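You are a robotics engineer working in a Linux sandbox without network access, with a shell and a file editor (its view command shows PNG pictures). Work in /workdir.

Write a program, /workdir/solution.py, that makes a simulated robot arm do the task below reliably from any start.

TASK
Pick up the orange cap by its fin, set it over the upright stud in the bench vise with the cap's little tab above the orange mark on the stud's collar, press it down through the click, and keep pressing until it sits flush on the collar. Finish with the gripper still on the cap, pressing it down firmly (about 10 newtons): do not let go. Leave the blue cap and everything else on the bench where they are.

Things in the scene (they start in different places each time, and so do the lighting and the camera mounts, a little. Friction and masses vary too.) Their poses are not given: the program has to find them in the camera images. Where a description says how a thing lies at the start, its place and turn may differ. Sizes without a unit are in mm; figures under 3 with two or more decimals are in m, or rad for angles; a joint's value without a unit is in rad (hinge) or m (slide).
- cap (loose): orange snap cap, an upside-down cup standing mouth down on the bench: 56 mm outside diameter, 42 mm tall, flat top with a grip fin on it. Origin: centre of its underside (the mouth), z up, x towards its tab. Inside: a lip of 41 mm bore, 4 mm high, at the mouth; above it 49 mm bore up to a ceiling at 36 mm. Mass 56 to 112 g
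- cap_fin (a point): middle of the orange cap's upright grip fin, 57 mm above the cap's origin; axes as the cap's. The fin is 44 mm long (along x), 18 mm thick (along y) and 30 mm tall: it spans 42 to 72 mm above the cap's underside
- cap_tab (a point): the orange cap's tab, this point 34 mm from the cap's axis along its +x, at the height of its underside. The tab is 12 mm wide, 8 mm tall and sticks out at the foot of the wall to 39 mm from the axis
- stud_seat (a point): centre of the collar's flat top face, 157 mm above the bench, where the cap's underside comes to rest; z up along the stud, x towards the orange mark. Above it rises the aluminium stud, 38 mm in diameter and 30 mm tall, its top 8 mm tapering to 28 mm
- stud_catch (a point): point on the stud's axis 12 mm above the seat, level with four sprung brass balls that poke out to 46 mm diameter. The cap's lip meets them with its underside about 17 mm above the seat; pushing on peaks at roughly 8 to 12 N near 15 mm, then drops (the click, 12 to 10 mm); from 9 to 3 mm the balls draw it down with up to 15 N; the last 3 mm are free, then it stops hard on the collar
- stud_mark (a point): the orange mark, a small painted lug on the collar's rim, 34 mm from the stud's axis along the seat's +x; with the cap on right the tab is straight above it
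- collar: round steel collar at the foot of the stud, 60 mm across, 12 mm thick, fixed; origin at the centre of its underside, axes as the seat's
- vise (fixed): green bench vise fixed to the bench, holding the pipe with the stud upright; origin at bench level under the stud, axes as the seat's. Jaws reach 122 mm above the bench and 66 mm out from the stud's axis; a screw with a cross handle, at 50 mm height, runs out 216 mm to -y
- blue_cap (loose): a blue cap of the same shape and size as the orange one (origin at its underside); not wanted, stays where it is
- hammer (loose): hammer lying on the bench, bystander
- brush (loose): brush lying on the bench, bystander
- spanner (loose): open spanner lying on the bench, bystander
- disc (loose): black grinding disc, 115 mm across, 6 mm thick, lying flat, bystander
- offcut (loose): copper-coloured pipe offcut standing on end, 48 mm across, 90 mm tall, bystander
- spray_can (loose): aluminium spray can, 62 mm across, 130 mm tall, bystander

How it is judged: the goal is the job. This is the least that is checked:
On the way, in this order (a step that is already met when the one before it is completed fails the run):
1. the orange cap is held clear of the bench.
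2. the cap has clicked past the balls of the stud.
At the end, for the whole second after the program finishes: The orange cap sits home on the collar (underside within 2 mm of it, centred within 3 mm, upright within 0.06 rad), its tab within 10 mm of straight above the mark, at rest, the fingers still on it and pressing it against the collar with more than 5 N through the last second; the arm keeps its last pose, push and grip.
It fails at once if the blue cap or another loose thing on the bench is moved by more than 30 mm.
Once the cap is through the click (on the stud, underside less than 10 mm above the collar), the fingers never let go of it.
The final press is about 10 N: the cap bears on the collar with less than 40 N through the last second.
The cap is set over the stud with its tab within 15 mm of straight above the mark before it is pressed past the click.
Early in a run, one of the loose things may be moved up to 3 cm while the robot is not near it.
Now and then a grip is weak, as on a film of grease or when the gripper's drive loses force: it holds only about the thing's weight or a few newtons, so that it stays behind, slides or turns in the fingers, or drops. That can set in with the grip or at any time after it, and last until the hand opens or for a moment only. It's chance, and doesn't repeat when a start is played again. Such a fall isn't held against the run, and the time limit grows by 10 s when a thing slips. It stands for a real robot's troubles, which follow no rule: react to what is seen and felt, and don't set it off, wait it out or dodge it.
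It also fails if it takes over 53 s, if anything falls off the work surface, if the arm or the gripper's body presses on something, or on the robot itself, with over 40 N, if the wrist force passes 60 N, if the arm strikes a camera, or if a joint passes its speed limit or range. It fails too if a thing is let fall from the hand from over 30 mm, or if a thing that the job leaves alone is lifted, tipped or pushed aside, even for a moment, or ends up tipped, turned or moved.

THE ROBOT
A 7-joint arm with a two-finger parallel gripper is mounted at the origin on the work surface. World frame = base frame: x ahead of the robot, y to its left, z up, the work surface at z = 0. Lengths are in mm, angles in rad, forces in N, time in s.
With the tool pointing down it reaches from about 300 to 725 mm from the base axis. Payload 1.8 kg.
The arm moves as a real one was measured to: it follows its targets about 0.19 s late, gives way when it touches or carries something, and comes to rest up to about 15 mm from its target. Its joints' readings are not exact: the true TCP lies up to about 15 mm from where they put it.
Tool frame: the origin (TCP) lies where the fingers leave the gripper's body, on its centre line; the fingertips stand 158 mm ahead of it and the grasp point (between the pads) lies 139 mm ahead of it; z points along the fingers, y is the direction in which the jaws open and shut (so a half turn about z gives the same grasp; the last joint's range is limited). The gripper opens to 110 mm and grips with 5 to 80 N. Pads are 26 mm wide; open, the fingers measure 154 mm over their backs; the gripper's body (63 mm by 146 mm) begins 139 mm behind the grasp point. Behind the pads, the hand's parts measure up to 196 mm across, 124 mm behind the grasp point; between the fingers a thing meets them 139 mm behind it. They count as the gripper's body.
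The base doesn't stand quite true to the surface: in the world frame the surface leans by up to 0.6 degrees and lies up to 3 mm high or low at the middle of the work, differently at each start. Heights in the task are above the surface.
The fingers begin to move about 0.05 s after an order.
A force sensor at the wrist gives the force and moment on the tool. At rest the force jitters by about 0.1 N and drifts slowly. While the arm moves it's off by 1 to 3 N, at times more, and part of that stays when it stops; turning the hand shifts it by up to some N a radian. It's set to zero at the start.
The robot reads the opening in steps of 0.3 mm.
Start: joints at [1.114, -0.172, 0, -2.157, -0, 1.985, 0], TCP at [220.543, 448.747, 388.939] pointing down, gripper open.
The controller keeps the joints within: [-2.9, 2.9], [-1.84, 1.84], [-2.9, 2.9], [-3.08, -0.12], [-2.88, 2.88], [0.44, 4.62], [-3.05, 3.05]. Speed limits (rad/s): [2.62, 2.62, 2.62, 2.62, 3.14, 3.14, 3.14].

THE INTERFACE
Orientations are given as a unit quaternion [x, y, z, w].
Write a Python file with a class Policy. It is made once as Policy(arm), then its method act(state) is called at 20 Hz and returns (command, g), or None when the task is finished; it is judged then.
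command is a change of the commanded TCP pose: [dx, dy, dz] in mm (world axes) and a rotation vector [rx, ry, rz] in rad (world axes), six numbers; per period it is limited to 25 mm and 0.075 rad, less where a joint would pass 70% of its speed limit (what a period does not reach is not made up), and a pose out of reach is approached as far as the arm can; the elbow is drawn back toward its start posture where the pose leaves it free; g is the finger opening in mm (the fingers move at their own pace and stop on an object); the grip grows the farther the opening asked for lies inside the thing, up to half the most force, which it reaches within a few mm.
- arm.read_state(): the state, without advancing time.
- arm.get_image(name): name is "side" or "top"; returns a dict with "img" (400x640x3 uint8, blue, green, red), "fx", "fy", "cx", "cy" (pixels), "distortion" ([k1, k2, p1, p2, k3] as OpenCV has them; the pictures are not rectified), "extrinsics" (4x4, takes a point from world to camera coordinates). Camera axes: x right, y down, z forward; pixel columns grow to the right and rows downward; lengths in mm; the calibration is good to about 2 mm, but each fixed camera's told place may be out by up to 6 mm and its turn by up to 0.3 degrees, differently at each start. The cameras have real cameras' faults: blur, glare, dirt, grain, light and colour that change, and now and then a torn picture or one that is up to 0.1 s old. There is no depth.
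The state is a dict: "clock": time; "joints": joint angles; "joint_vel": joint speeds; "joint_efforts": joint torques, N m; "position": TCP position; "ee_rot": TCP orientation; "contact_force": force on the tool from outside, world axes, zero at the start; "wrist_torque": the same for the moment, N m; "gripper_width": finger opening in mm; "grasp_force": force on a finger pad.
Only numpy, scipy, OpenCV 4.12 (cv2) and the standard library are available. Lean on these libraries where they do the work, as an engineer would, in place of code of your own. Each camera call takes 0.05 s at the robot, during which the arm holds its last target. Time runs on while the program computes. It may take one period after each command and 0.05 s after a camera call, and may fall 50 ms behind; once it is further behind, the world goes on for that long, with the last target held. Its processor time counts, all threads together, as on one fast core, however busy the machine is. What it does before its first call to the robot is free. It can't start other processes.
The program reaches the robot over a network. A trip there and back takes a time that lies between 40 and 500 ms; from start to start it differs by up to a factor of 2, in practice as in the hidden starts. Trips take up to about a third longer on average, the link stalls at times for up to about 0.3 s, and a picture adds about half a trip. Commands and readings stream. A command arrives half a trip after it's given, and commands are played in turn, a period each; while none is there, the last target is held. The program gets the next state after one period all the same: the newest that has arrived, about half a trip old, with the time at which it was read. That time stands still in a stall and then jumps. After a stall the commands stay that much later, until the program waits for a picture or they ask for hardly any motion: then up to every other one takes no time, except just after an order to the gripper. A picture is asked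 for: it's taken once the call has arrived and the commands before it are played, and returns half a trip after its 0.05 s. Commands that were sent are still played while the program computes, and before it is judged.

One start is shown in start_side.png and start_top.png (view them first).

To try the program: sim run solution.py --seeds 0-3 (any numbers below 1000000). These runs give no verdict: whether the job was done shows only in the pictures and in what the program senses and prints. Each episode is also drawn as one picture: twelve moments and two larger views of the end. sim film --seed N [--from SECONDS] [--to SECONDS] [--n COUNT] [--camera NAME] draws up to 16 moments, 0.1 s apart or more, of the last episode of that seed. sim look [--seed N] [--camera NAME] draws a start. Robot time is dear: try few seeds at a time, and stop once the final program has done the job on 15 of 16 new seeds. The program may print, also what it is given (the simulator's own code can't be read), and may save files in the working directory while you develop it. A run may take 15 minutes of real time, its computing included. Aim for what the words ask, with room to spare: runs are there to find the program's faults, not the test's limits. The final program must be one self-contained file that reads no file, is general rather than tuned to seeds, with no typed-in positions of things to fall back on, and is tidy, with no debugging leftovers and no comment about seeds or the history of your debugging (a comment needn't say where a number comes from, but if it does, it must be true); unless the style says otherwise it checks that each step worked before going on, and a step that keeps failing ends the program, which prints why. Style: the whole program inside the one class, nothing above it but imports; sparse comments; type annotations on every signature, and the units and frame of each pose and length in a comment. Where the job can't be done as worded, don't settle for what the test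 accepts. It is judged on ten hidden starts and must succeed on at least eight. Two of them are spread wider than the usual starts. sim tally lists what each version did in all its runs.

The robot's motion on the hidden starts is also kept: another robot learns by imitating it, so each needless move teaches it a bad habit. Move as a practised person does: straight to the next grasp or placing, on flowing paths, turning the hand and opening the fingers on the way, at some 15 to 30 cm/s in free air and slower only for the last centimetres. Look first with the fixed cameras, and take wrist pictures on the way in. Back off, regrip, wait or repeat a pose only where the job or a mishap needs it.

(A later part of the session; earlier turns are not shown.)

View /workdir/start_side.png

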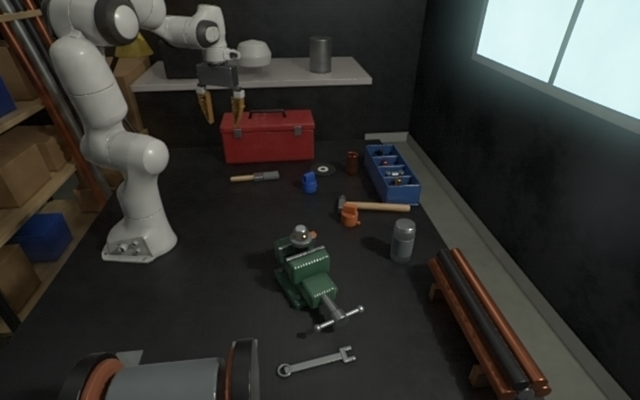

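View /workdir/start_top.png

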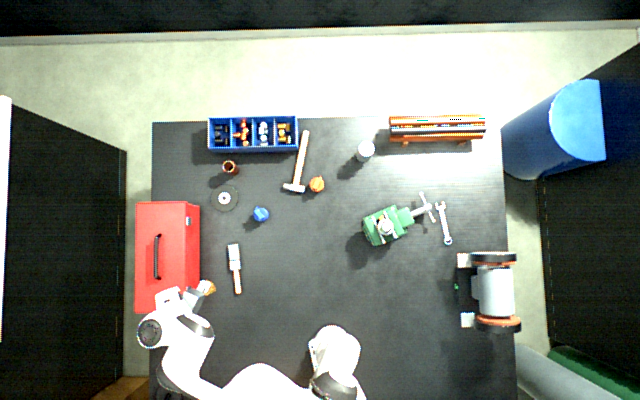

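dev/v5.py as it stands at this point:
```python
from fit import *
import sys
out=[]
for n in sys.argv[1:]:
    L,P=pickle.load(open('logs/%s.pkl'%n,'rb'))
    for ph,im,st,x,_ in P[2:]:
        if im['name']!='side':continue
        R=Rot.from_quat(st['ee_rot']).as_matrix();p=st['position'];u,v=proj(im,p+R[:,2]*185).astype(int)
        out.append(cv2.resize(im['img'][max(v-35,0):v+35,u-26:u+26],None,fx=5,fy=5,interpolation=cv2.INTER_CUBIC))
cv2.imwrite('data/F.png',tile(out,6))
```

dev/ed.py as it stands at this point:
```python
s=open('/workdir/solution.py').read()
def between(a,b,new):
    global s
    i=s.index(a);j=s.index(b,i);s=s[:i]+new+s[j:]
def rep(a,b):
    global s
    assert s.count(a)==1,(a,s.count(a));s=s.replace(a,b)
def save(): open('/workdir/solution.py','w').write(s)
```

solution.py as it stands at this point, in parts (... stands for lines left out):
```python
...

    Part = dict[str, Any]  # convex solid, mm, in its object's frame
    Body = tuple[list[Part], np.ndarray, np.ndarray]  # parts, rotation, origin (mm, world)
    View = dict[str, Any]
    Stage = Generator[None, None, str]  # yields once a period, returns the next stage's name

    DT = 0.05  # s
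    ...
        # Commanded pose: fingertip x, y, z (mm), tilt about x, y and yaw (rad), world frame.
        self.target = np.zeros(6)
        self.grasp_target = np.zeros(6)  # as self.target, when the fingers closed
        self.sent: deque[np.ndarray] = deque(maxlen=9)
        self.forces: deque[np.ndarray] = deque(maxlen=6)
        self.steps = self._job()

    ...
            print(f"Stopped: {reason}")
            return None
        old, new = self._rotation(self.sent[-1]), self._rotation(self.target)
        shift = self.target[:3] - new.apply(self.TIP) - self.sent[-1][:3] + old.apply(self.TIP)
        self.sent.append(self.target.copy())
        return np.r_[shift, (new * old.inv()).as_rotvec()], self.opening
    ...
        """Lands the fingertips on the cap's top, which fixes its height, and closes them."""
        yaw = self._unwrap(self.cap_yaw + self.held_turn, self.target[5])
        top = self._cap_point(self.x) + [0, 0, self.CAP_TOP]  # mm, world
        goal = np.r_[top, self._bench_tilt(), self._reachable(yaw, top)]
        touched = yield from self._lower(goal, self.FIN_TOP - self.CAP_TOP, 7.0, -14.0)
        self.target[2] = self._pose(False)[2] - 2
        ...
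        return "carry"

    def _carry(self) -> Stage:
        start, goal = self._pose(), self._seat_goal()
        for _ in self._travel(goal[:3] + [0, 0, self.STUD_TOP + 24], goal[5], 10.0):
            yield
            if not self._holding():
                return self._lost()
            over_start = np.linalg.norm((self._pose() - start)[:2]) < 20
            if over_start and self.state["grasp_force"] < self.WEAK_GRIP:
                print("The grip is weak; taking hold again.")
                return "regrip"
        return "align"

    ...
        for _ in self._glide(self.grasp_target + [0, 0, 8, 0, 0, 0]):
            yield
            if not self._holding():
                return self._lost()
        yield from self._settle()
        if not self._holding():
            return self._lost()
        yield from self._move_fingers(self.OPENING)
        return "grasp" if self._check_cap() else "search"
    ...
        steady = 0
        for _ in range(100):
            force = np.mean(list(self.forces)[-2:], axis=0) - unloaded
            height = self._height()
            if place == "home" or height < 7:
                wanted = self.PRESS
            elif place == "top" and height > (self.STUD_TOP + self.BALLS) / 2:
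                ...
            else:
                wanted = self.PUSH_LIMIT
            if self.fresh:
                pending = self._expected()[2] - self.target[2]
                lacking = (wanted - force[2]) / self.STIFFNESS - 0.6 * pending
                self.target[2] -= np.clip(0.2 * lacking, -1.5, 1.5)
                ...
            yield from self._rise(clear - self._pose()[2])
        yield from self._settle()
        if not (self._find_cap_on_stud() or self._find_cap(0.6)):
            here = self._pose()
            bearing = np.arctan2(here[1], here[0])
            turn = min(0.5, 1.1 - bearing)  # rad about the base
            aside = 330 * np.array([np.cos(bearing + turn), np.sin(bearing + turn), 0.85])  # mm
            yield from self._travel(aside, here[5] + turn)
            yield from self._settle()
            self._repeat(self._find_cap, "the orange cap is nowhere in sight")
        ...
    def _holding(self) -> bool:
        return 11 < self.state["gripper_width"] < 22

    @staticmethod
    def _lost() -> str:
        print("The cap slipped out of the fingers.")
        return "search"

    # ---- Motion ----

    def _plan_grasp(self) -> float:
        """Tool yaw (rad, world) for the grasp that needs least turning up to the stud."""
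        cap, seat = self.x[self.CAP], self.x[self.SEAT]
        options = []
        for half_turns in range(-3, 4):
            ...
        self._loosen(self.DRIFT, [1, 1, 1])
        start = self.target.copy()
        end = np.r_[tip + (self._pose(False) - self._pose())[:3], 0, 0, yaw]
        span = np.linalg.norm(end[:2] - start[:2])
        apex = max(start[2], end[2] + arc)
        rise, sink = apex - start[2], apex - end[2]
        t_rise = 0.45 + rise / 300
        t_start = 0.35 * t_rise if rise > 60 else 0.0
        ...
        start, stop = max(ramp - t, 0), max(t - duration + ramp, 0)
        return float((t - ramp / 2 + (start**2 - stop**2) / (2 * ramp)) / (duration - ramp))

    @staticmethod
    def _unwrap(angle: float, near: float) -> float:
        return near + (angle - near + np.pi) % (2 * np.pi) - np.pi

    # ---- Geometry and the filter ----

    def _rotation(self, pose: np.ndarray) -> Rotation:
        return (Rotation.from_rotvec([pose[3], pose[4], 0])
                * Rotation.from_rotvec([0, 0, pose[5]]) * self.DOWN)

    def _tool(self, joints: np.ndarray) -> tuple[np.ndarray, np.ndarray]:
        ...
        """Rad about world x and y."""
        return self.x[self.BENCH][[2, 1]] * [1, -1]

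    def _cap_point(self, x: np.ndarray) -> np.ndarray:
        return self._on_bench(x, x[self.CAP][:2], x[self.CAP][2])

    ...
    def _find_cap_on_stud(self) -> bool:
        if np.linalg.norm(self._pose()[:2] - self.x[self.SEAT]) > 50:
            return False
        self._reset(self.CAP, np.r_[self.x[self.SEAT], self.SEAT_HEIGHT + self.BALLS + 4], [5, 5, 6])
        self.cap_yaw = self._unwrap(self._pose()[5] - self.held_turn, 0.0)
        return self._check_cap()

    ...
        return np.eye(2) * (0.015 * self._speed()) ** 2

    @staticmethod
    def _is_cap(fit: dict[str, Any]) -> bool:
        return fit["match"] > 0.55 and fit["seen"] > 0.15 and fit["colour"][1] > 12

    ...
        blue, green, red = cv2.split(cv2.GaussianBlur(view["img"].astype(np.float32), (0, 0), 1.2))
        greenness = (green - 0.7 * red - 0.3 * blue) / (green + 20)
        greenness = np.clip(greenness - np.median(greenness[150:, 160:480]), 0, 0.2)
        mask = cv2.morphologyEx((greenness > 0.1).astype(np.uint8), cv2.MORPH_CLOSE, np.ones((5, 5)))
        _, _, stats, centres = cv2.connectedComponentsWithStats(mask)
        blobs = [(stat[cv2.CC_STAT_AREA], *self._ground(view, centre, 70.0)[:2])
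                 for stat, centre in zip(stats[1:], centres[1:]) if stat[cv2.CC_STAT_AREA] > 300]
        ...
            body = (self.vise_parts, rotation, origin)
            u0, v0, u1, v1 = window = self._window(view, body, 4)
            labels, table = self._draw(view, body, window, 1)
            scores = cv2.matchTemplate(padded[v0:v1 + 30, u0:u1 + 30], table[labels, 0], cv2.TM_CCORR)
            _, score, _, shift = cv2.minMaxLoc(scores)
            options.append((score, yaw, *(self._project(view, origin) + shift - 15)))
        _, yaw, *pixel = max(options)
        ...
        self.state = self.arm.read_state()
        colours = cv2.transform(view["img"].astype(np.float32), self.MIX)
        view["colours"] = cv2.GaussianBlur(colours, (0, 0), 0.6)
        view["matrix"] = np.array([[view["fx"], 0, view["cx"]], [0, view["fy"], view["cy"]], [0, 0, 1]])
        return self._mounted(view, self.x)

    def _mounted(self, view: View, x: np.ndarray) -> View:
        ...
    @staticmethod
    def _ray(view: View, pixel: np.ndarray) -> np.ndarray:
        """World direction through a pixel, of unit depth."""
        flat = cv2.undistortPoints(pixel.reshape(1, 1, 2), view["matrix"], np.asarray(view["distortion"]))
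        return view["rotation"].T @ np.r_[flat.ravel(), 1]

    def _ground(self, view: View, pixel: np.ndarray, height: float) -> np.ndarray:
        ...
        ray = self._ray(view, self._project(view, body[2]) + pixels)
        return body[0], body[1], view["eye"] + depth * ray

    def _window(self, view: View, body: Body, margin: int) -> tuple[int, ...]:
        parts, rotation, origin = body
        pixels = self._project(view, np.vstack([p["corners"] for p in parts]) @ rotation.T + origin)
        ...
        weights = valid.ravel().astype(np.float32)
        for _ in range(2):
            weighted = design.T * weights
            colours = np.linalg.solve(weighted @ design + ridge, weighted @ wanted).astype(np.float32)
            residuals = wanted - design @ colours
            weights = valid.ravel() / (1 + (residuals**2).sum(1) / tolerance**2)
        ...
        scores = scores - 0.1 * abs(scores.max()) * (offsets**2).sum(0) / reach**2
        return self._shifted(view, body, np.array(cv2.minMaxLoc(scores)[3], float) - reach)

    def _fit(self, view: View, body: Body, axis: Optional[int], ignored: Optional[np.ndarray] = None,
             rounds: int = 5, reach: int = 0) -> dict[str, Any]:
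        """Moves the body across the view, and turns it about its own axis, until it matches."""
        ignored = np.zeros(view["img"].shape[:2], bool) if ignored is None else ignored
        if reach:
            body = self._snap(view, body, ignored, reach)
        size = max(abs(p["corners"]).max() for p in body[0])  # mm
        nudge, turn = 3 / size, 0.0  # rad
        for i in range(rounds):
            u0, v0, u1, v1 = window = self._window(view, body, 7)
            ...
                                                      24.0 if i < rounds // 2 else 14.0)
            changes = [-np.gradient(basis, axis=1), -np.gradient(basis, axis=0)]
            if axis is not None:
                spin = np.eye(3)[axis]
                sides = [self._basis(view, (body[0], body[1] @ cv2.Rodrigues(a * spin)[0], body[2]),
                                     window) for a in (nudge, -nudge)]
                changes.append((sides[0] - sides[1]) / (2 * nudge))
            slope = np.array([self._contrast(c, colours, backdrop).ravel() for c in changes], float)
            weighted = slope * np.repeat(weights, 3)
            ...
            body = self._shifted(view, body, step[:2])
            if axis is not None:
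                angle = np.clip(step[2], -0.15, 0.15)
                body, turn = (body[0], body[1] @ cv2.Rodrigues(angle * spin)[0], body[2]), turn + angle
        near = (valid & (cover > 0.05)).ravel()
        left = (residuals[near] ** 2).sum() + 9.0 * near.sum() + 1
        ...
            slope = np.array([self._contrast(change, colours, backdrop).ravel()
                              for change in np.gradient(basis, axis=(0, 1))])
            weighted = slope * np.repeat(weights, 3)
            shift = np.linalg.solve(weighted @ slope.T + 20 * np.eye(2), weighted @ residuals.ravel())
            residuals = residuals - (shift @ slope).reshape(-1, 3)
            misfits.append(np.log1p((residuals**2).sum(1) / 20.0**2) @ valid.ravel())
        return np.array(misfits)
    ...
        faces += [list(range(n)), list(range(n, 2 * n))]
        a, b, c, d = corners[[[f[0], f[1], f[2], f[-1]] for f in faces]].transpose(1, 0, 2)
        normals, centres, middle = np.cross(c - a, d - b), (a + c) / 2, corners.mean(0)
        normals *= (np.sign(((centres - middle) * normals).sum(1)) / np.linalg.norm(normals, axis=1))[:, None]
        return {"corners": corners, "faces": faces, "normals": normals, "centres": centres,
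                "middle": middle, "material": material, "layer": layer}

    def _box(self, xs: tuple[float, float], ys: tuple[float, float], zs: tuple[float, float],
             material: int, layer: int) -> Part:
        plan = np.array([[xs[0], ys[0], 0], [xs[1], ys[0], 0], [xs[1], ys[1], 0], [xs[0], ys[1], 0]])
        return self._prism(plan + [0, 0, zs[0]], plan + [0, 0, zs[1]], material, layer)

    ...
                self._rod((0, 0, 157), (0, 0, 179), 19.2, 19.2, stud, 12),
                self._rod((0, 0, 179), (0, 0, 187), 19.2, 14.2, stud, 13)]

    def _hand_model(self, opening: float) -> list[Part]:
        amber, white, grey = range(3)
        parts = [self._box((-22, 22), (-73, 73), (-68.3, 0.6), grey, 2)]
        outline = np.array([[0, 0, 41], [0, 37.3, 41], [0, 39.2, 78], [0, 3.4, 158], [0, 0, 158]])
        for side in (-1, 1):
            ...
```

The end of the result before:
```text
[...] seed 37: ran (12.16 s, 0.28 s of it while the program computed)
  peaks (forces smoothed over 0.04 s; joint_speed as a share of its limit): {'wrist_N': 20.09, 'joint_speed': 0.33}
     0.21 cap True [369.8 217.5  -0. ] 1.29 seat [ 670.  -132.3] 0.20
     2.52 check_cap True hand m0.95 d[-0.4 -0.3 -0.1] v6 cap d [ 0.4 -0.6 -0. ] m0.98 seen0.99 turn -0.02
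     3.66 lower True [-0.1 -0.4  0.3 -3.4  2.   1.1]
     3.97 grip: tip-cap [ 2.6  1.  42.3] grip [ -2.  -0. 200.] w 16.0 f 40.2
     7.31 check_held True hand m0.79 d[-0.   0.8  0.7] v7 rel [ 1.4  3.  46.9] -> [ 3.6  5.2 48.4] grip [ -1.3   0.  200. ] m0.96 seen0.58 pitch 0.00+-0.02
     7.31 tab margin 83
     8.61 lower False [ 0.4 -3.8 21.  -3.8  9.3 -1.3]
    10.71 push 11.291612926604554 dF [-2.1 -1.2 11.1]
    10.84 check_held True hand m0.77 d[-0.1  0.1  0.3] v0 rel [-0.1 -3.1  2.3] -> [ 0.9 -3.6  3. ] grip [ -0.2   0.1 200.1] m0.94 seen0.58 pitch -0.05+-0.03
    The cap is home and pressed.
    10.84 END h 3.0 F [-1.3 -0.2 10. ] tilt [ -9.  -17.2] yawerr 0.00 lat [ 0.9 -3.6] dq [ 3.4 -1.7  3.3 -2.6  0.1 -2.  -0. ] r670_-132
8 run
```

```bash
cd /workdir; python3 - <<'E'
import pickle,glob,numpy as np,os
for f in sorted(glob.glob('/workdir/logs/*.pkl'),key=os.path.getmtime):
    L,P=pickle.load(open(f,'rb'));Q=[l for l in L if l['ph']=='push'][-75:]
    if not Q:continue
    z=np.array([l['position'][2] for l in Q]);F=np.array([l['contact_force'][2] for l in Q]);d=z-z[-1]
    m=(d>9)&(d<21);i=np.flatnonzero(m&(F>4))
    if len(i):print(f[14:],'h_end %.1f  travel from 4N %.1f from peak %.1f peak %.1f'%(L[-1]['h'],d[i[0]],d[m][F[m].argmax()],F[m].max()))
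E
python3 dev/v5.py r603_-200 r537_-214 r494_-124 r670_-132 r537_-211 r553_-163
```

View /workdir/data/F.png

```text
r521_-126.pkl h_end -0.1  travel from 4N 16.7 from peak 15.4 peak 14.0
r541_-49.pkl h_end -0.3  travel from 4N 16.9 from peak 15.5 peak 13.3
r589_-293.pkl h_end -3.2  travel from 4N 16.9 from peak 15.8 peak 14.3
r451_-283.pkl h_end -0.9  travel from 4N 16.7 from peak 15.1 peak 14.4
r444_-76.pkl h_end 0.4  travel from 4N 16.7 from peak 15.2 peak 13.0
r434_-193.pkl h_end 4.4  travel from 4N 16.8 from peak 15.6 peak 14.6
r517_-102.pkl h_end 0.3  travel from 4N 16.6 from peak 14.7 peak 15.1
r558_-122.pkl h_end -0.8  travel from 4N 16.8 from peak 15.4 peak 14.5
r575_-86.pkl h_end -0.0  travel from 4N 16.7 from peak 15.2 peak 15.0
r527_-11.pkl h_end 1.3  travel from 4N 16.7 from peak 15.6 peak 13.0
r580_-146.pkl h_end -1.6  travel from 4N 16.7 from peak 15.0 peak 14.0
r523_-57.pkl h_end 0.1  travel from 4N 16.8 from peak 15.5 peak 14.1
r596_-227.pkl h_end -0.5  travel from 4N 16.8 from peak 15.4 peak 13.7
r390_-248.pkl h_end 0.7  travel from 4N 16.7 from peak 15.8 peak 14.8
r468_-185.pkl h_end -0.2  travel from 4N 16.8 from peak 14.8 peak 15.6
r595_-268.pkl h_end 0.4  travel from 4N 16.7 from peak 14.7 peak 14.0
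r461_-155.pkl h_end 0.6  travel from 4N 16.5 from peak 14.7 peak 15.0
r621_-180.pkl h_end 0.6  travel from 4N 16.4 from peak 14.7 peak 14.5
r618_-98.pkl h_end -1.4  travel from 4N 16.8 from peak 15.0 peak 14.3
r429_-206.pkl h_end 0.8  travel from 4N 16.7 from peak 14.7 peak 15.2
r537_-214.pkl h_end 2.6  travel from 4N 16.8 from peak 14.7 peak 13.5
r574_-111.pkl h_end 0.1  travel from 4N 16.7 from peak 15.5 peak 14.1
r512_-185.pkl h_end -0.4  travel from 4N 16.6 from peak 14.8 peak 15.0
r603_-200.pkl h_end 2.7  travel from 4N 16.6 from peak 14.6 peak 17.1
r537_-211.pkl h_end 0.3  travel from 4N 16.7 from peak 15.1 peak 13.3
r494_-124.pkl h_end 3.1  travel from 4N 16.5 from peak 15.3 peak 12.7
r553_-163.pkl h_end -0.3  travel from 4N 16.8 from peak 15.2 peak 12.8
r670_-132.pkl h_end 3.0  travel from 4N 17.3 from peak 15.0 peak 14.0
```

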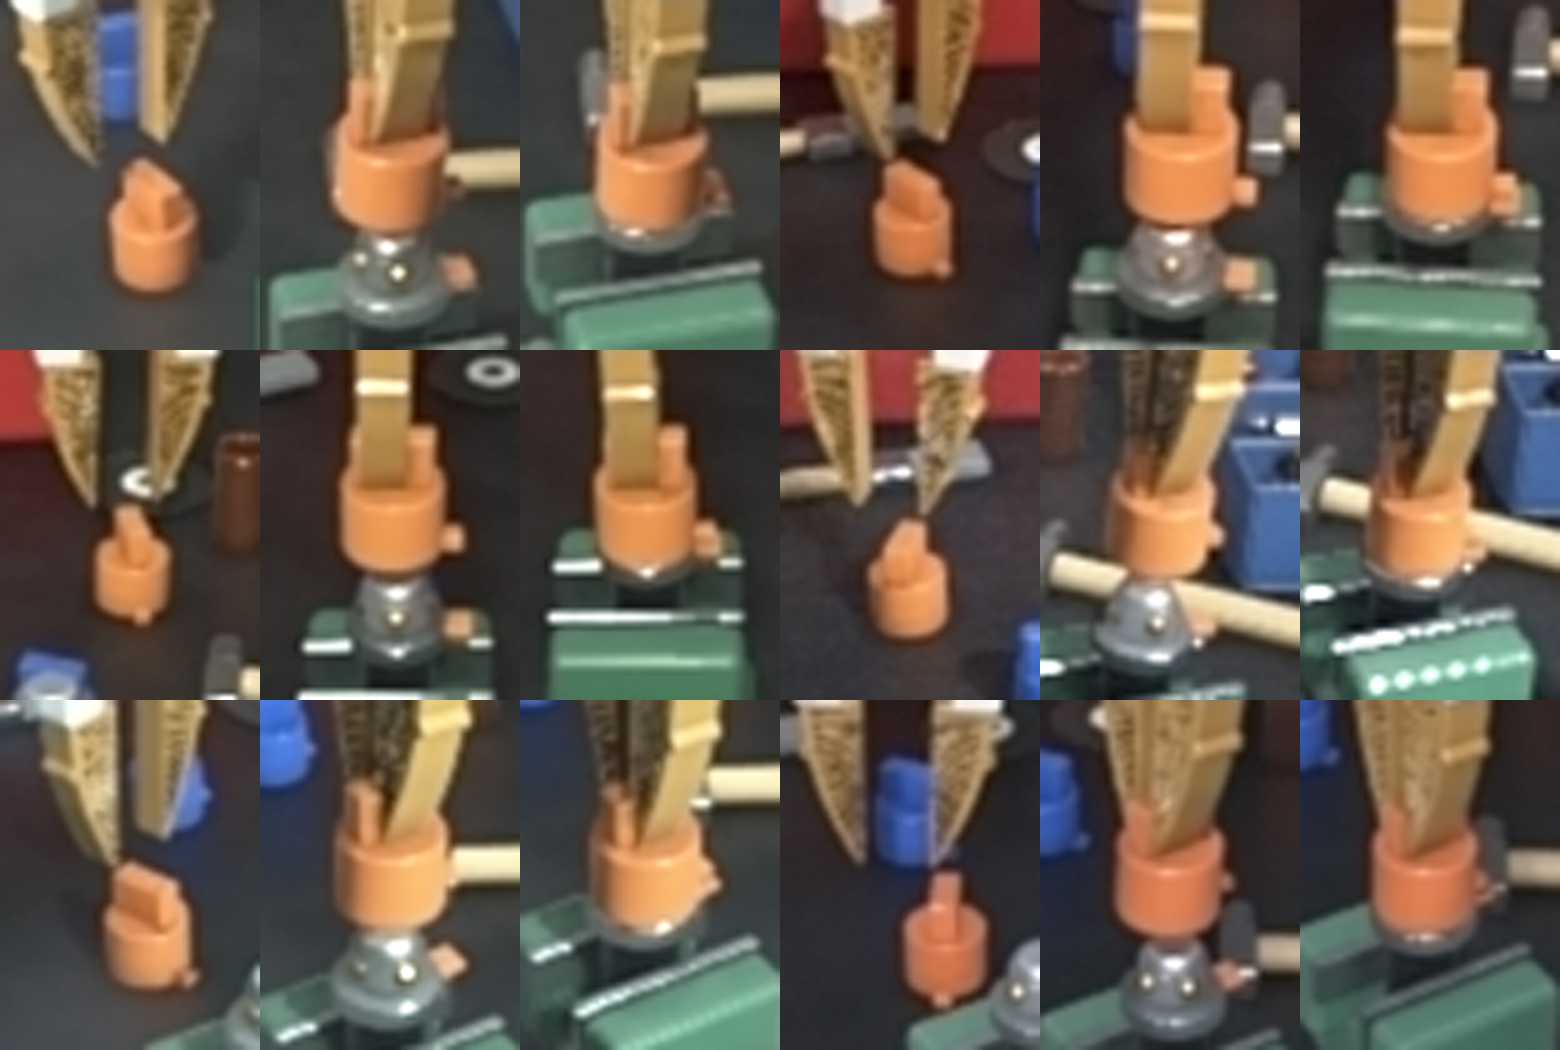

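```bash
cd /workdir/dev; python3 - <<'E'
from ed import *
rep('''        self._reset(self.CAP, np.r_[self.x[self.SEAT], self.SEAT_HEIGHT + self.BALLS + 4], [5, 5, 6])
''','''        level = self.SEAT_HEIGHT + self.BALLS + 4  # mm above the bench
        self._reset(self.CAP, np.r_[self.x[self.SEAT], level], [5, 5, 6])
''')
rep('''        mask = cv2.morphologyEx((greenness > 0.1).astype(np.uint8), cv2.MORPH_CLOSE, np.ones((5, 5)))
''','''        mask = cv2.morphologyEx(np.uint8(greenness > 0.1), cv2.MORPH_CLOSE, np.ones((5, 5)))
''')
rep('''            scores = cv2.matchTemplate(padded[v0:v1 + 30, u0:u1 + 30], table[labels, 0], cv2.TM_CCORR)
''','''            area = padded[v0:v1 + 30, u0:u1 + 30]
            scores = cv2.matchTemplate(area, table[labels, 0], cv2.TM_CCORR)
''')
rep('''        view["matrix"] = np.array([[view["fx"], 0, view["cx"]], [0, view["fy"], view["cy"]], [0, 0, 1]])
''','')
rep('''        flat = cv2.undistortPoints(pixel.reshape(1, 1, 2), view["matrix"], np.asarray(view["distortion"]))
''','''        matrix = np.array([[view["fx"], 0, view["cx"]], [0, view["fy"], view["cy"]], [0, 0, 1]])
        flat = cv2.undistortPoints(pixel.reshape(1, 1, 2), matrix, np.asarray(view["distortion"]))
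''')
rep("colours = np.linalg.solve(weighted @ design + ridge, weighted @ wanted).astype(np.float32)","colours = np.float32(np.linalg.solve(weighted @ design + ridge, weighted @ wanted))")
between("    def _fit(","        ignored = np.zeros",'''    def _fit(self, view: View, body: Body, axis: Optional[int],
             ignored: Optional[np.ndarray] = None, rounds: int = 5, reach: int = 0) -> Fit:
        """Moves the body across the view, and turns it about its own axis, until it matches.

        Gives the body, its noise (pixels squared), the turn (rad) and its variance, the share
        of the contrast explained (match), the share in sight (seen) and the mean contrast.
        """
''')
rep("    View = dict[str, Any]\n","    View = dict[str, Any]  # a picture with its camera\n    Fit = dict[str, Any]\n")
rep("def _is_cap(fit: dict[str, Any])","def _is_cap(fit: Fit)")
rep('''                spin = np.eye(3)[axis]
                sides = [self._basis(view, (body[0], body[1] @ cv2.Rodrigues(a * spin)[0], body[2]),
                                     window) for a in (nudge, -nudge)]
''','''                sides = [self._basis(view, self._turned(body, axis, angle), window)
                         for angle in (nudge, -nudge)]
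''')
rep("body, turn = (body[0], body[1] @ cv2.Rodrigues(angle * spin)[0], body[2]), turn + angle","body, turn = self._turned(body, axis, angle), turn + angle")
rep('''    def _window(''','''    @staticmethod
    def _turned(body: Body, axis: int, angle: float) -> Body:
        return body[0], body[1] @ cv2.Rodrigues(angle * np.eye(3)[axis])[0], body[2]

    def _window(''')
rep('''            shift = np.linalg.solve(weighted @ slope.T + 20 * np.eye(2), weighted @ residuals.ravel())
''','''            spread = np.linalg.inv(weighted @ slope.T + 20 * np.eye(2))
            shift = spread @ weighted @ residuals.ravel()  # pixels
''')
rep('''        normals *= (np.sign(((centres - middle) * normals).sum(1)) / np.linalg.norm(normals, axis=1))[:, None]
''','''        normals /= np.linalg.norm(normals, axis=1, keepdims=True)
        normals *= np.sign(((centres - middle) * normals).sum(1, keepdims=True))
''')
rep("plan = np.array([[xs[0], ys[0], 0], [xs[1], ys[0], 0], [xs[1], ys[1], 0], [xs[0], ys[1], 0]])","plan = np.array([[xs[i], ys[j], 0] for i, j in ((0, 0), (1, 0), (1, 1), (0, 1))])")
rep('''            return self._lost()
        yield from self._move_fingers(self.OPENING)
''','''            return self._lost()
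        if self._pose(False)[2] > self.grasp_target[2] + 20:
            return "regrip"
        yield from self._move_fingers(self.OPENING)
''')
# units and frames
rep('''        shift = self.target[:3] - new''','''        # The TCP's step, mm, world frame.
        shift = self.target[:3] - new''')
rep("        self.forces: deque[np.ndarray] = deque(maxlen=6)","        self.forces: deque[np.ndarray] = deque(maxlen=6)  # N, world frame")
rep("        self.sent: deque[np.ndarray] = deque(maxlen=9)","        self.sent: deque[np.ndarray] = deque(maxlen=9)  # the last targets")
rep("goal = np.r_[top, self._bench_tilt(), self._reachable(yaw, top)]","goal = np.r_[top, self._bench_tilt(), self._reachable(yaw, top)]  # as self.target")
rep("start, goal = self._pose(), self._seat_goal()","start, goal = self._pose(), self._seat_goal()  # as self.target")
rep("            height = self._height()\n            if place","            height = self._height()  # mm above the seat\n            if place")
rep("pending = self._expected()[2] - self.target[2]","pending = self._expected()[2] - self.target[2]  # mm, world z")
rep("            here = self._pose()\n","            here = self._pose()  # as self.target\n")
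rep('''            aside = 330 * np.array([np.cos(bearing + turn), np.sin(bearing + turn), 0.85])  # mm
''','''            bearing += turn
            aside = np.array([330 * np.cos(bearing), 330 * np.sin(bearing), 280])  # mm, world
''')
rep("cap, seat = self.x[self.CAP], self.x[self.SEAT]","cap, seat = self.x[self.CAP], self.x[self.SEAT]  # mm, world")
rep("        rise, sink = apex - start[2], apex - end[2]","        rise, sink = apex - start[2], apex - end[2]  # mm, world z")
rep("        span = np.linalg.norm(end[:2] - start[:2])","        span = np.linalg.norm(end[:2] - start[:2])  # mm, horizontal")
rep('''    def _rotation(self, pose: np.ndarray) -> Rotation:
''','''    def _rotation(self, pose: np.ndarray) -> Rotation:
        """Of the tool in the world frame; pose: as self.target."""
''')
rep("    def _cap_point(self","    # Origins of the loose cap, the seat and the held cap in state x: mm, world frame.\n    def _cap_point(self")
rep('''    def _hand_model(self, opening: float) -> list[Part]:
''','''    def _hand_model(self, opening: float) -> list[Part]:
        """The gripper's body, then the fingers and their mounts; mm, tool frame."""
''')
save()
E
cd ..; awk 'length>100{print FNR}' solution.py; sed -n 1,660p solution.py
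```

```text
from collections import Counter, deque
from typing import Any, Callable, Generator, Iterator, Optional

import cv2
import numpy as np
from scipy.spatial.transform import Rotation


class Policy:
    """Picks up the orange cap by its fin and presses it home on the stud.

    Solid models of cap, vise and hand are fitted to the pictures. A Kalman filter turns
    these fits and the touches into positions, allowing for camera, bench and joint errors.
    Units are mm, rad, N and s; poses are in the world frame unless a comment says otherwise.
    """

    Part = dict[str, Any]  # convex solid, mm, in its object's frame
    Body = tuple[list[Part], np.ndarray, np.ndarray]  # parts, rotation, origin (mm, world)
    View = dict[str, Any]  # a picture with its camera
    Fit = dict[str, Any]
    Stage = Generator[None, None, str]  # yields once a period, returns the next stage's name

    DT = 0.05  # s
    RAMP = 0.55  # s to gather or lose speed
    TIP = np.array([0.0, 0.0, 158.0])  # fingertips, mm, tool frame
    DOWN = Rotation.from_rotvec([np.pi, 0, 0])  # tool pointing down at yaw 0, world frame
    CAP_TOP, FIN_TOP = 42.0, 72.0  # mm above the cap's underside
    SEAT_HEIGHT = 157.0  # mm above the bench
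    STUD_TOP, BALLS = 30.0, 17.0  # mm above the seat, where the cap's underside meets them
    OPENING = 48.0  # mm: clears the fin, yet the fingertips land on the cap's top
    WRIST_RANGE = 2.85  # rad, last joint
    PRESS, PUSH_LIMIT = 10.5, 26.0  # N
    WEAK_GRIP = 20.0  # N on a pad, half of a sound grip
    STIFFNESS = 0.65  # N/mm, the arm's give along world z
    TRIES = 4
    # Link length (mm), offset (mm) and twist (quarter turns), modified Denavit-Hartenberg.
    LINKS = ((0, 333, 0), (0, 0, -1), (0, 316, 1), (82.5, 0, 1), (-82.5, 384, -1), (0, 0, 1),
             (88, 190.5, 1))

    # Layout of the filter's state.
    CAMERA = {"side": slice(0, 6), "top": slice(6, 12)}  # shift (mm), turn (rad), camera frame
    BENCH = slice(12, 15)  # height (mm) and slopes, world frame
    JOINTS = slice(15, 22)  # errors of the readings, rad
    DRIFT = slice(22, 25)  # what the joint errors leave of the hand's offset, mm, world frame
    CAP = slice(25, 28)  # loose cap: world x, y and height above the bench, mm
    SEAT = slice(28, 30)  # stud's seat: world x, y, mm
    GRIP = slice(30, 33)  # origin of the held cap, mm, tool frame

    FINE = 4  # drawing resolution, samples per pixel side
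    # Blue, green, red to subdued brightness and two colour differences.
    MIX = np.array([[0.2, 0.2, 0.2], [-0.7, 0, 0.7], [-0.5, 1, -0.5]], np.float32)

    def __init__(self, arm: Any) -> None:
        cv2.setNumThreads(1)
        self.arm = arm
        self.cap_parts = self._cap_model()
        self.vise_parts = self._vise_model()
        spread = np.r_[[3.0] * 3, [0.003] * 3, [3.0] * 3, [0.003] * 3, 1.8, 0.005, 0.005,
                       [0.005] * 7, [1.0] * 11]
        self.x, self.cov = np.zeros(len(spread)), np.diag(spread**2)
        self.cap_yaw = self.vise_yaw = 0.0  # rad, world frame
        self.held_turn = 0.0  # rad, tool yaw less the held cap's yaw
        self.held_pitch = 0.0  # rad, held cap's turn about the tool's y
        self.eased = False  # the grip has been weak since the held cap was last seen
        self.opening = self.OPENING  # mm
        self.state: dict[str, Any] = {}
        self.fresh = True  # the state is newer than the one before
        self.views: dict[str, Policy.View] = {}  # pictures taken but not yet searched for the cap
        self.sight: Optional[tuple[Policy.View, np.ndarray, Policy.Body]] = None  # of the held cap
        # Commanded pose: fingertip x, y, z (mm), tilt about x, y and yaw (rad), world frame.
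        self.target = np.zeros(6)
        self.grasp_target = np.zeros(6)  # as self.target, when the fingers closed
        self.sent: deque[np.ndarray] = deque(maxlen=9)  # the last targets
        self.forces: deque[np.ndarray] = deque(maxlen=6)  # N, world frame
        self.steps = self._job()

    def act(self, state: dict[str, Any]) -> Optional[tuple[np.ndarray, float]]:
        self.fresh = not self.state or state["clock"] > self.state["clock"]
        self.state = state
        self.forces.append(np.asarray(state["contact_force"]))
        self.eased |= state["grasp_force"] < self.WEAK_GRIP
        if not self.sent:
            self.target = self._pose()
            self.sent.extend([self.target.copy()] * 9)
        try:
            next(self.steps)
        except StopIteration:
            return None
        except RuntimeError as reason:
            print(f"Stopped: {reason}")
            return None
        old, new = self._rotation(self.sent[-1]), self._rotation(self.target)
        # The TCP's step, mm, world frame.
        shift = self.target[:3] - new.apply(self.TIP) - self.sent[-1][:3] + old.apply(self.TIP)
        self.sent.append(self.target.copy())
        return np.r_[shift, (new * old.inv()).as_rotvec()], self.opening

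    # ---- The job ----

    def _job(self) -> Iterator[None]:
        self._repeat(self._find_vise, "the vise cannot be seen")
        self._repeat(self._find_cap, "the orange cap cannot be seen")
        stages = {"approach": self._approach, "grasp": self._grasp, "carry": self._carry,
                  "align": self._align, "press": self._press, "regrip": self._regrip,
                  "search": self._search}
        stage, visits = "approach", Counter()
        while stage != "done":
            visits[stage] += 1
            if visits[stage] > self.TRIES:
                raise RuntimeError(f"the {stage} step was tried {self.TRIES} times without success")
            stage = yield from stages[stage]()
        print("The cap is home and pressed.")

    def _repeat(self, look: Callable[[], bool], failure: str) -> None:
        if not any(look() for _ in range(self.TRIES)):
            raise RuntimeError(failure)

    def _approach(self) -> Stage:
        hover = self._cap_point(self.x) + [0, 0, self.FIN_TOP + 30]  # mm, world
        yield from self._travel(hover, self._plan_grasp())
        yield from self._settle()
        if any(self._check_cap() for _ in range(2)):
            return "grasp"
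        print("The cap is not seen under the hand.")
        return "search"

    def _grasp(self) -> Stage:
        """Lands the fingertips on the cap's top, which fixes its height, and closes them."""
        yaw = self._unwrap(self.cap_yaw + self.held_turn, self.target[5])
        top = self._cap_point(self.x) + [0, 0, self.CAP_TOP]  # mm, world
        goal = np.r_[top, self._bench_tilt(), self._reachable(yaw, top)]  # as self.target
        touched = yield from self._lower(goal, self.FIN_TOP - self.CAP_TOP, 7.0, -14.0)
        self.target[2] = self._pose(False)[2] - 2
        if not touched or self._pose()[2] > top[2] + 15:
            print("The fingertips did not land on the cap's top.")
            return "search"
        yield from self._move_fingers(0.0)
        if not self._holding():
            print("The fingers did not close on the fin.")
            return "search"
        self.grasp_target = self.target.copy()
        self._note_grip()
        return "carry"

    def _carry(self) -> Stage:
        start, goal = self._pose(), self._seat_goal()  # as self.target
        for _ in self._travel(goal[:3] + [0, 0, self.STUD_TOP + 24], goal[5], 10.0):
            yield
            if not self._holding():
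                return self._lost()
            over_start = np.linalg.norm((self._pose() - start)[:2]) < 20
            if over_start and self.state["grasp_force"] < self.WEAK_GRIP:
                print("The grip is weak; taking hold again.")
                return "regrip"
        return "align"

    def _regrip(self) -> Stage:
        """Sets the cap down and opens, the fingertips unloaded so that they don't drag it."""
        for _ in self._glide(self.grasp_target + [0, 0, 8, 0, 0, 0]):
            yield
            if not self._holding():
                return self._lost()
        yield from self._settle()
        if not self._holding():
            return self._lost()
        if self._pose(False)[2] > self.grasp_target[2] + 20:
            return "regrip"
        yield from self._move_fingers(self.OPENING)
        return "grasp" if self._check_cap() else "search"

    def _align(self) -> Stage:
        yield from self._settle()
        if not any(self._holding() and self._check_held() for _ in range(self.TRIES)):
            if not self._holding():
                return self._lost()
            raise RuntimeError("the cap cannot be seen in the fingers")
        if self._tab_reversed():
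            print("The tab points away from the mark; turning the cap round.")
            self.held_turn += np.pi
            goal = self._seat_goal()
            yield from self._travel(np.r_[goal[:2], self._pose()[2]], goal[5])
            return "align"
        return "press"

    def _press(self) -> Stage:
        unloaded = np.mean(self.forces, axis=0)  # N, world frame
        yield from self._lower(self._seat_goal(), self.STUD_TOP, self.STUD_TOP + 3, self.BALLS + 5)
        place = "top"
        for _ in range(self.TRIES):
            force = yield from self._push(unloaded, place)
            if not self._holding():
                return self._lost()
            place = self._where_on_stud(place)
            if place == "home" and abs(force - self.PRESS) < 2:
                return "done"
            if place == "top":
                print("The cap caught on the stud's top; centring it again.")
                self._loosen(self.DRIFT, [6, 6, 4])
                self._note_height(self.STUD_TOP)
                self._check_held()
                yield from self._rise(8.0)
                yield from self._settle()
                return "press"
        raise RuntimeError("the cap does not go through the click and settle on the collar")

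    def _push(self, unloaded: np.ndarray, place: str) -> Generator[None, None, float]:
        """Presses until the force (N, returned) is steady. unloaded: N, world frame."""
        steady = 0
        for _ in range(100):
            force = np.mean(list(self.forces)[-2:], axis=0) - unloaded
            height = self._height()  # mm above the seat
            if place == "home" or height < 7:
                wanted = self.PRESS
            elif place == "top" and height > (self.STUD_TOP + self.BALLS) / 2:
                wanted = 7.0
            else:
                wanted = self.PUSH_LIMIT
            if self.fresh:
                pending = self._expected()[2] - self.target[2]  # mm, world z
                lacking = (wanted - force[2]) / self.STIFFNESS - 0.6 * pending
                self.target[2] -= np.clip(0.2 * lacking, -1.5, 1.5)
                self.target[:2] += 0.04 * (force[:2] - np.clip(force[:2], -2, 2))
                steady = steady + 1 if abs(wanted - force[2]) < 1.5 else 0
            yield
            if steady >= 7 or not self._holding():
                break
        return float(force[2])

    def _search(self) -> Stage:
        """Finds the cap again after a mishap; the arm draws aside only if it hides the cap."""
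        yield from self._move_fingers(self.OPENING)
        clear = self._cap_point(self.x)[2] + self.FIN_TOP + 30  # mm, world z
        if np.linalg.norm(self._pose()[:2] - self.x[self.SEAT]) < 50:
            clear = self._seat_point(self.x)[2] + self.STUD_TOP + self.FIN_TOP + 20
        if max(self._pose()[2], self.target[2]) < clear:
            yield from self._rise(clear - self._pose()[2])
        yield from self._settle()
        if not (self._find_cap_on_stud() or self._find_cap(0.6)):
            here = self._pose()  # as self.target
            bearing = np.arctan2(here[1], here[0])
            turn = min(0.5, 1.1 - bearing)  # rad about the base
            bearing += turn
            aside = np.array([330 * np.cos(bearing), 330 * np.sin(bearing), 280])  # mm, world
            yield from self._travel(aside, here[5] + turn)
            yield from self._settle()
            self._repeat(self._find_cap, "the orange cap is nowhere in sight")
        if self._toppled():
            raise RuntimeError("the cap has fallen on its side and cannot be taken by its fin")
        return "approach"

    def _holding(self) -> bool:
        return 11 < self.state["gripper_width"] < 22

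    @staticmethod
    def _lost() -> str:
        print("The cap slipped out of the fingers.")
        return "search"

    # ---- Motion ----

    def _plan_grasp(self) -> float:
        """Tool yaw (rad, world) for the grasp that needs least turning up to the stud."""
        cap, seat = self.x[self.CAP], self.x[self.SEAT]  # mm, world
        options = []
        for half_turns in range(-3, 4):
            grasp = self.cap_yaw + half_turns * np.pi
            for full_turns in range(-2, 3):
                final = self.vise_yaw + (half_turns + 2 * full_turns) * np.pi
                wrist = np.arctan2([cap[1], seat[1]], [cap[0], seat[0]]) - [grasp, final]
                # Closing twists the cap into line, so a limit matters less at the grasp.
                excess = np.maximum(abs(wrist) - self.WRIST_RANGE, 0) @ [25, 60]
                turning = abs(grasp - self.target[5]) + abs(final - grasp)
                options.append((turning + excess, grasp, half_turns * np.pi))
        _, grasp, self.held_turn = min(options)
        return self._reachable(grasp, cap)

    def _reachable(self, yaw: float, place: np.ndarray) -> float:
        """The nearest tool yaw (rad, world) that the wrist allows over place (mm, world)."""
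        bearing = np.arctan2(place[1], place[0])
        return float(np.clip(yaw, bearing - self.WRIST_RANGE, bearing + self.WRIST_RANGE))

    def _seat_goal(self) -> np.ndarray:
        """Pose of the hand (as self.target) with the held cap home on the collar."""
        seat = self._seat_point(self.x)
        now = self.target[5]
        yaws = self._unwrap(self.vise_yaw + self.held_turn, now) + np.array([0, -2, 2]) * np.pi
        yaw = min(yaws, key=lambda a: abs(a - now) + 60 * abs(a - self._reachable(a, seat)))
        yaw = self._reachable(yaw, seat)
        tilt = self._bench_tilt() - self.held_pitch * np.array([np.sin(yaw), -np.cos(yaw)])
        goal = np.r_[seat, tilt, yaw]
        goal[:3] -= self._rotation(goal).apply(self.x[self.GRIP] - self.TIP)
        return goal

    def _travel(self, tip: np.ndarray, yaw: float, arc: float = 0.0) -> Iterator[None]:
        """One sweep, rising early and sinking late, to tip (mm, world); arc: mm of extra height."""
        self._loosen(self.DRIFT, [1, 1, 1])
        start = self.target.copy()
        end = np.r_[tip + (self._pose(False) - self._pose())[:3], 0, 0, yaw]
        span = np.linalg.norm(end[:2] - start[:2])  # mm, horizontal
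        apex = max(start[2], end[2] + arc)
        rise, sink = apex - start[2], apex - end[2]  # mm, world z
        t_rise = 0.45 + rise / 300
        t_start = 0.35 * t_rise if rise > 60 else 0.0
< truncated lines 304-366 >
...return False
            ahead = error + self.target - self._expected()  # once the arm has caught up
            height = min(ahead[2], self.target[2] + rest + 10 - goal[2])
            if self.fresh:
                self.target[steered] -= np.clip(0.22 * ahead[steered], -limit, limit)
            wanted = np.clip(25 + 4 * (height - slow), 25, 110)
            astray = np.linalg.norm(error[:2]) - (2.0 if gripping else 7.0)
            if astray > 0 and error[2] > rim:
                wanted = min(wanted, max(4 * (height - rim - 4), 25 - 12 * astray, 0))
            speed = min(wanted if self.fresh else min(wanted, 25), speed + 25)
            self.target[2] -= speed * self.DT
            yield
        return False

    def _expected(self) -> np.ndarray:
        """The commanded pose that the lagging arm's readings should show by now."""
        return np.mean(list(self.sent)[:7], axis=0)

    def _ease(self, t: float, duration: float) -> float:
        """Share of a move done at time t (s): an even pace between two even ramps."""
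        ramp = min(self.RAMP, duration / 2)
        t = np.clip(t, 0, duration)
        start, stop = max(ramp - t, 0), max(t - duration + ramp, 0)
        return float((t - ramp / 2 + (start**2 - stop**2) / (2 * ramp)) / (duration - ramp))

    @staticmethod
    def _unwrap(angle: float, near: float) -> float:
        return near + (angle - near + np.pi) % (2 * np.pi) - np.pi

    # ---- Geometry and the filter ----

    def _rotation(self, pose: np.ndarray) -> Rotation:
        """Of the tool in the world frame; pose: as self.target."""
        return (Rotation.from_rotvec([pose[3], pose[4], 0])
                * Rotation.from_rotvec([0, 0, pose[5]]) * self.DOWN)

    def _tool(self, joints: np.ndarray) -> tuple[np.ndarray, np.ndarray]:
        """Rotation and TCP position (mm) in the world frame."""
        frame = np.eye(4)
        for (length, offset, twist), angle in zip(self.LINKS, joints):
            c, s, ct, st = np.cos(angle), np.sin(angle), 1 - abs(twist), twist
            frame = frame @ [[c, -s, 0, length], [s * ct, c * ct, -st, -offset * st],
                             [s * st, c * st, ct, offset * ct], [0, 0, 0, 1]]
        return frame[:3, :3], frame[:3, 3]

    def _true_tool(self, x: np.ndarray) -> tuple[np.ndarray, np.ndarray]:
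        """As _tool, now, with the errors in the filter's state x allowed for."""
        rotation, origin = self._tool(self.state["joints"] + x[self.JOINTS])
        return rotation, origin + x[self.DRIFT]

    def _on_tool(self, x: np.ndarray, point: np.ndarray) -> np.ndarray:
        """World position (mm) of a point given in the tool frame (mm)."""
        rotation, origin = self._true_tool(x)
        return origin + rotation @ point

    def _pose(self, corrected: bool = True) -> np.ndarray:
        """Pose of the hand (as self.target), with or without the estimated errors."""
        joints = self.state["joints"]
        rotation, origin = self._true_tool(self.x) if corrected else self._tool(joints)
        yaw = np.arctan2(rotation[1, 0], rotation[0, 0])
        yaw = self._unwrap(yaw, np.arctan2(origin[1], origin[0]) - joints[6])
        return np.r_[origin + rotation @ self.TIP, rotation[1, 2], -rotation[0, 2], yaw]

    def _speed(self) -> float:
        """Of the fingertips, mm/s."""
        joints, rates = self.state["joints"], self.state["joint_vel"]
        (r0, p0), (r1, p1) = self._tool(joints), self._tool(joints + 0.01 * rates)
        return float(np.linalg.norm(p1 - p0 + (r1 - r0) @ self.TIP) / 0.01)

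    def _on_bench(self, x: np.ndarray, xy: np.ndarray, height: float) -> np.ndarray:
        """World point (mm) at xy (mm, world), height mm above the bench."""
        return np.r_[xy, height + x[self.BENCH] @ [1, xy[0] - 500, xy[1]]]

    def _bench_tilt(self) -> np.ndarray:
        """Rad about world x and y."""
        return self.x[self.BENCH][[2, 1]] * [1, -1]

    # Origins of the loose cap, the seat and the held cap in state x: mm, world frame.
    def _cap_point(self, x: np.ndarray) -> np.ndarray:
        return self._on_bench(x, x[self.CAP][:2], x[self.CAP][2])

    def _seat_point(self, x: np.ndarray) -> np.ndarray:
        return self._on_bench(x, x[self.SEAT], self.SEAT_HEIGHT)

    def _held_point(self, x: np.ndarray) -> np.ndarray:
        return self._on_tool(x, x[self.GRIP])

    def _height(self) -> float:
        """Of the held cap's underside above the seat, mm."""
        return float((self._held_point(self.x) - self._seat_point(self.x))[2])

    def _reset(self, block: slice, value: np.ndarray, spread: list[float]) -> None:
        self.x[block] = value
        self.cov[block, :] = self.cov[:, block] = 0
        self.cov[block, block] = np.diag(np.square(spread))

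    def _loosen(self, block: slice, spread: list[float]) -> None:
        self.cov[block, block] += np.diag(np.square(spread))

    def _update(self, error: Callable[[np.ndarray], np.ndarray], noise: np.ndarray,
                loose: Optional[tuple[slice, list[float]]] = None) -> bool:
        """Filter step for error(state) = 0. On a surprise, the loose block may have jumped."""
        residual = error(self.x)
        steps = 1e-2 * np.sqrt(np.diag(self.cov))
        slope = np.array([(error(self.x + step) - residual) / step.sum()
                          for step in np.diag(steps)]).T
        cov = self.cov.copy()
        surprise = residual @ np.linalg.solve(slope @ cov @ slope.T + noise, residual)
        if loose and surprise > 9:
            cov[loose[0], loose[0]] += np.diag(np.square(loose[1]))
        total = slope @ cov @ slope.T + noise
        if residual @ np.linalg.solve(total, residual) > 25:
            return False
        gain = np.linalg.solve(total, slope @ cov).T
        self.x = self.x - gain @ residual
        self.cov = cov - gain @ total @ gain.T
        return True

    def _note_sight(self, view: View, point: Callable[[np.ndarray], np.ndarray], seen: np.ndarray,
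                    noise: np.ndarray, loose: Optional[tuple[slice, list[float]]] = None) -> bool:
        """The point (mm, world) lies on the view's ray through seen; noise: pixels squared."""
        pixel = self._project(view, seen)

        def error(x: np.ndarray) -> np.ndarray:
            return self._project(self._mounted(view, x), point(x)) - pixel

        return self._update(error, noise, loose)

    def _note_grip(self) -> None:
        """The fingertips rest on the cap's top; closing has moved it only across the fin."""
        def error(x: np.ndarray) -> np.ndarray:
            rotation, origin = self._true_tool(x)
            return (rotation.T @ (self._cap_point(x) - origin) - x[self.GRIP])[[0, 2]]

        self._reset(self.GRIP, self.TIP + [0, 0, self.CAP_TOP], [15, 0.7, 0.5])
        self._update(error, np.diag([2.5, 0.7]) ** 2, (self.DRIFT, [0, 0, 5]))
        self._loosen(self.CAP, [10, 10, 0])
        self._update(lambda x: (self._cap_point(x) - self._held_point(x))[:2], np.eye(2))
        self.cap_yaw = self._unwrap(self._pose()[5] - self.held_turn, 0.0)
        self.held_pitch, self.eased = 0.0, False

    def _note_height(self, height: float) -> None:
        """The held cap's underside is height mm above the seat."""
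        def error(x: np.ndarray) -> np.ndarray:
            return (self._held_point(x) - self._seat_point(x))[2:] - height

        self._update(error, np.eye(1))

    # ---- Looking ----

    def _find_vise(self) -> bool:
        self.views = {name: self._look(name) for name in ("top", "side")}
        body = self._search_vise(self.views["side"])
        if body is None:
            return False
        seat = np.array([0, 0, self.SEAT_HEIGHT])  # mm, vise frame
        fit = self._fit(self.views["side"], body, 2, rounds=7)
        if fit["match"] < 0.5:
            return False
        _, rotation, origin = fit["body"]
        self.vise_yaw = np.arctan2(rotation[1, 0], rotation[0, 0])
        self._reset(self.SEAT, origin[:2], [50, 50])
        self._note_sight(self.views["side"], self._seat_point, origin + seat, fit["noise"])
        fit = self._fit(self.views["top"], self._vise_body(), None, rounds=4, reach=7)
        if fit["match"] > 0.4:
            self._note_sight(self.views["top"], self._seat_point, fit["body"][2] + seat,
                             2 * fit["noise"])
        self._note_hand(self.views["side"], [], 6)
        return True

    def _find_cap(self, in_sight: float = 0.15) -> bool:
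        """Searches the whole bench; in_sight: the share of the cap that a camera must see."""
        views = [self._mounted(self.views.get(name) or self._look(name), self.x)
                 for name in ("top", "side")]
        self.views = {}
        yaws = np.arange(24) * np.pi / 12
        for place in self._search_cap(views):
            body = (self._cap_model(True), np.eye(3), self._on_bench(self.x, place, 0.0))
            sights, misfit = [], np.zeros(len(yaws))
            for view in views:
                ignored = self._in_front(view)
                fit = self._fit(view, body, None, ignored, rounds=3, reach=6)
                if self._is_cap(fit) and fit["seen"] > in_sight:
                    sights.append((view, ignored, fit["body"][2]))
                    misfit += self._misfits(view, [self._upright(a) for a in yaws],
                                            fit["body"][2], ignored)
            if not sights:
                continue
            yaw = yaws[misfit.argmin()]
            self._reset(self.CAP, np.r_[place, 0], [50, 50, 0.1])
            turn, weight = 0.0, 1 / 0.15**2
            for view, ignored, origin in sights:
                fit = self._fit(view, (self.cap_parts, self._upright(yaw), origin), 2, ignored)
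                self._note_sight(view, self._cap_point, fit["body"][2], fit["noise"])
                turn += fit["turn"] / fit["turn_noise"]
                weight += 1 / fit["turn_noise"]
            self.cap_yaw = self._unwrap(yaw + turn / weight, 0.0)
            return True
        return False

    def _find_cap_on_stud(self) -> bool:
        if np.linalg.norm(self._pose()[:2] - self.x[self.SEAT]) > 50:
            return False
        level = self.SEAT_HEIGHT + self.BALLS + 4  # mm above the bench
        self._reset(self.CAP, np.r_[self.x[self.SEAT], level], [5, 5, 6])
        self.cap_yaw = self._unwrap(self._pose()[5] - self.held_turn, 0.0)
        return self._check_cap()

    def _toppled(self) -> bool:
        """Whether the cap on the bench matches poorly upright, and as well on its side."""
        if self._on_stud():
            return False
        view = self._look("side")
        ignored = self._in_front(view)
        standing = self._fit(view, self._cap_body(), 2, ignored, reach=3)
        if standing["seen"] < 0.6 or standing["match"] > 0.93:
            return False
        middle = self._cap_point(self.x) + [0, 0, 28]  # mm, world
        lying = Rotation.from_euler("yz", [[np.pi / 2, k * np.pi / 4] for k in range(8)])
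        bodies = [(self.cap_parts, r, middle - 28 * r[:, 2]) for r in lying.as_matrix()]
        best = max(self._fit(view, body, 0, ignored, reach=4)["match"] for body in bodies)
        return best > standing["match"] - 0.01

    def _on_stud(self) -> bool:
        return self.x[self.CAP][2] > self.SEAT_HEIGHT / 2

    def _check_cap(self) -> bool:
        """Sees hand and cap in one picture, since the cap may have been shifted."""
        view = self._look("side")
        self._note_hand(view, [self._cap_body()])
        view = self._mounted(view, self.x)
        ignored = self._in_front(view, not self._on_stud())
        fit = self._fit(view, self._cap_body(), 2, ignored, reach=13)
        if not self._is_cap(fit):
            return fit["seen"] < 0.2
        yaws = self.cap_yaw + fit["turn"] + np.arange(-3, 5) * np.pi / 8
        misfits = self._misfits(view, [self._upright(a) for a in yaws], fit["body"][2], ignored)
        if misfits[3] - misfits.min() > 25:
            self.cap_yaw = yaws[misfits.argmin()]
            fit = self._fit(view, (*self._cap_body()[:2], fit["body"][2]), 2, ignored)
        self.cap_yaw += fit["turn"] * 0.1**2 / (0.1**2 + fit["turn_noise"])
        return self._note_sight(view, self._cap_point, fit["body"][2], fit["noise"],
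                                (self.CAP, [20, 20, 0]))

    def _check_held(self) -> bool:
        """Sees where the cap sits in the fingers, since it may have slid or turned."""
        if self.eased:
            self._loosen(self.GRIP, [5, 0, 8])
            self.eased = False
        view = self._look("side")
        self._note_hand(view, [self._held_body()])
        view = self._mounted(view, self.x)
        ignored = self._cover(view, [self._hand_body()])
        fit = self._fit(view, self._held_body(), 1, ignored, reach=8)
        if not self._is_cap(fit):
            return False
        self.sight = (view, ignored, fit["body"])
        if abs(fit["turn"]) > 0.07 + 2 * np.sqrt(fit["turn_noise"]):
            self.held_pitch -= fit["turn"] * np.cos(self.held_turn)
        return self._note_sight(view, self._held_point, fit["body"][2],
                                fit["noise"] + self._smear(), (self.GRIP, [8, 0, 10]))

    def _tab_reversed(self) -> bool:
        view, ignored, (_, rotation, origin) = self.sight
        kept, turned = self._misfits(view, [rotation, rotation @ self._upright(np.pi)], origin,
                                     ignored)
        return kept - turned > 15

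    def _where_on_stud(self, before: str) -> str:
        """Tells from a picture and the hand's height what stops the cap: top, balls or home."""
        felt = self._height()
        if not any(self._check_held() for _ in range(2)):
            return "home" if felt < 7 else before
        view, _, (_, _, origin) = self.sight
        seat = self._seat_point(self.x)
        # Where the ray through the cap's origin passes the stud's axis, mm.
        ray = origin - view["eye"]
        passing = origin + ray * ((seat - origin)[:2] @ ray[:2]) / (ray[:2] @ ray[:2]) - seat
        beside, height = np.linalg.norm(passing[:2]), passing[2]
        if height < 7 and self._height() < 12:
            return "home"
        if self._height() < 20 or (beside < 4.5 and abs(height - self.BALLS) < 4.5):
            return "balls"
        return "top"

    def _note_hand(self, view: View, others: list[Body], reach: int = 2) -> None:
        """Fits the fingers only: the gripper's shiny body has no dependable outline."""
        view = self._mounted(view, self.x)
        parts, *pose = self._hand_body()
        ignored = self._cover(view, [(parts[:1], *pose), *others])
        fit = self._fit(view, (parts[1:], *pose), None, ignored, rounds=6, reach=reach)
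        middle = np.array([0, 0, 60.0])  # mm, tool frame
        _, rotation, origin = fit["body"]
        if fit["match"] > 0.65:
            self._note_sight(view, lambda x: self._on_tool(x, middle), origin + rotation @ middle,
```

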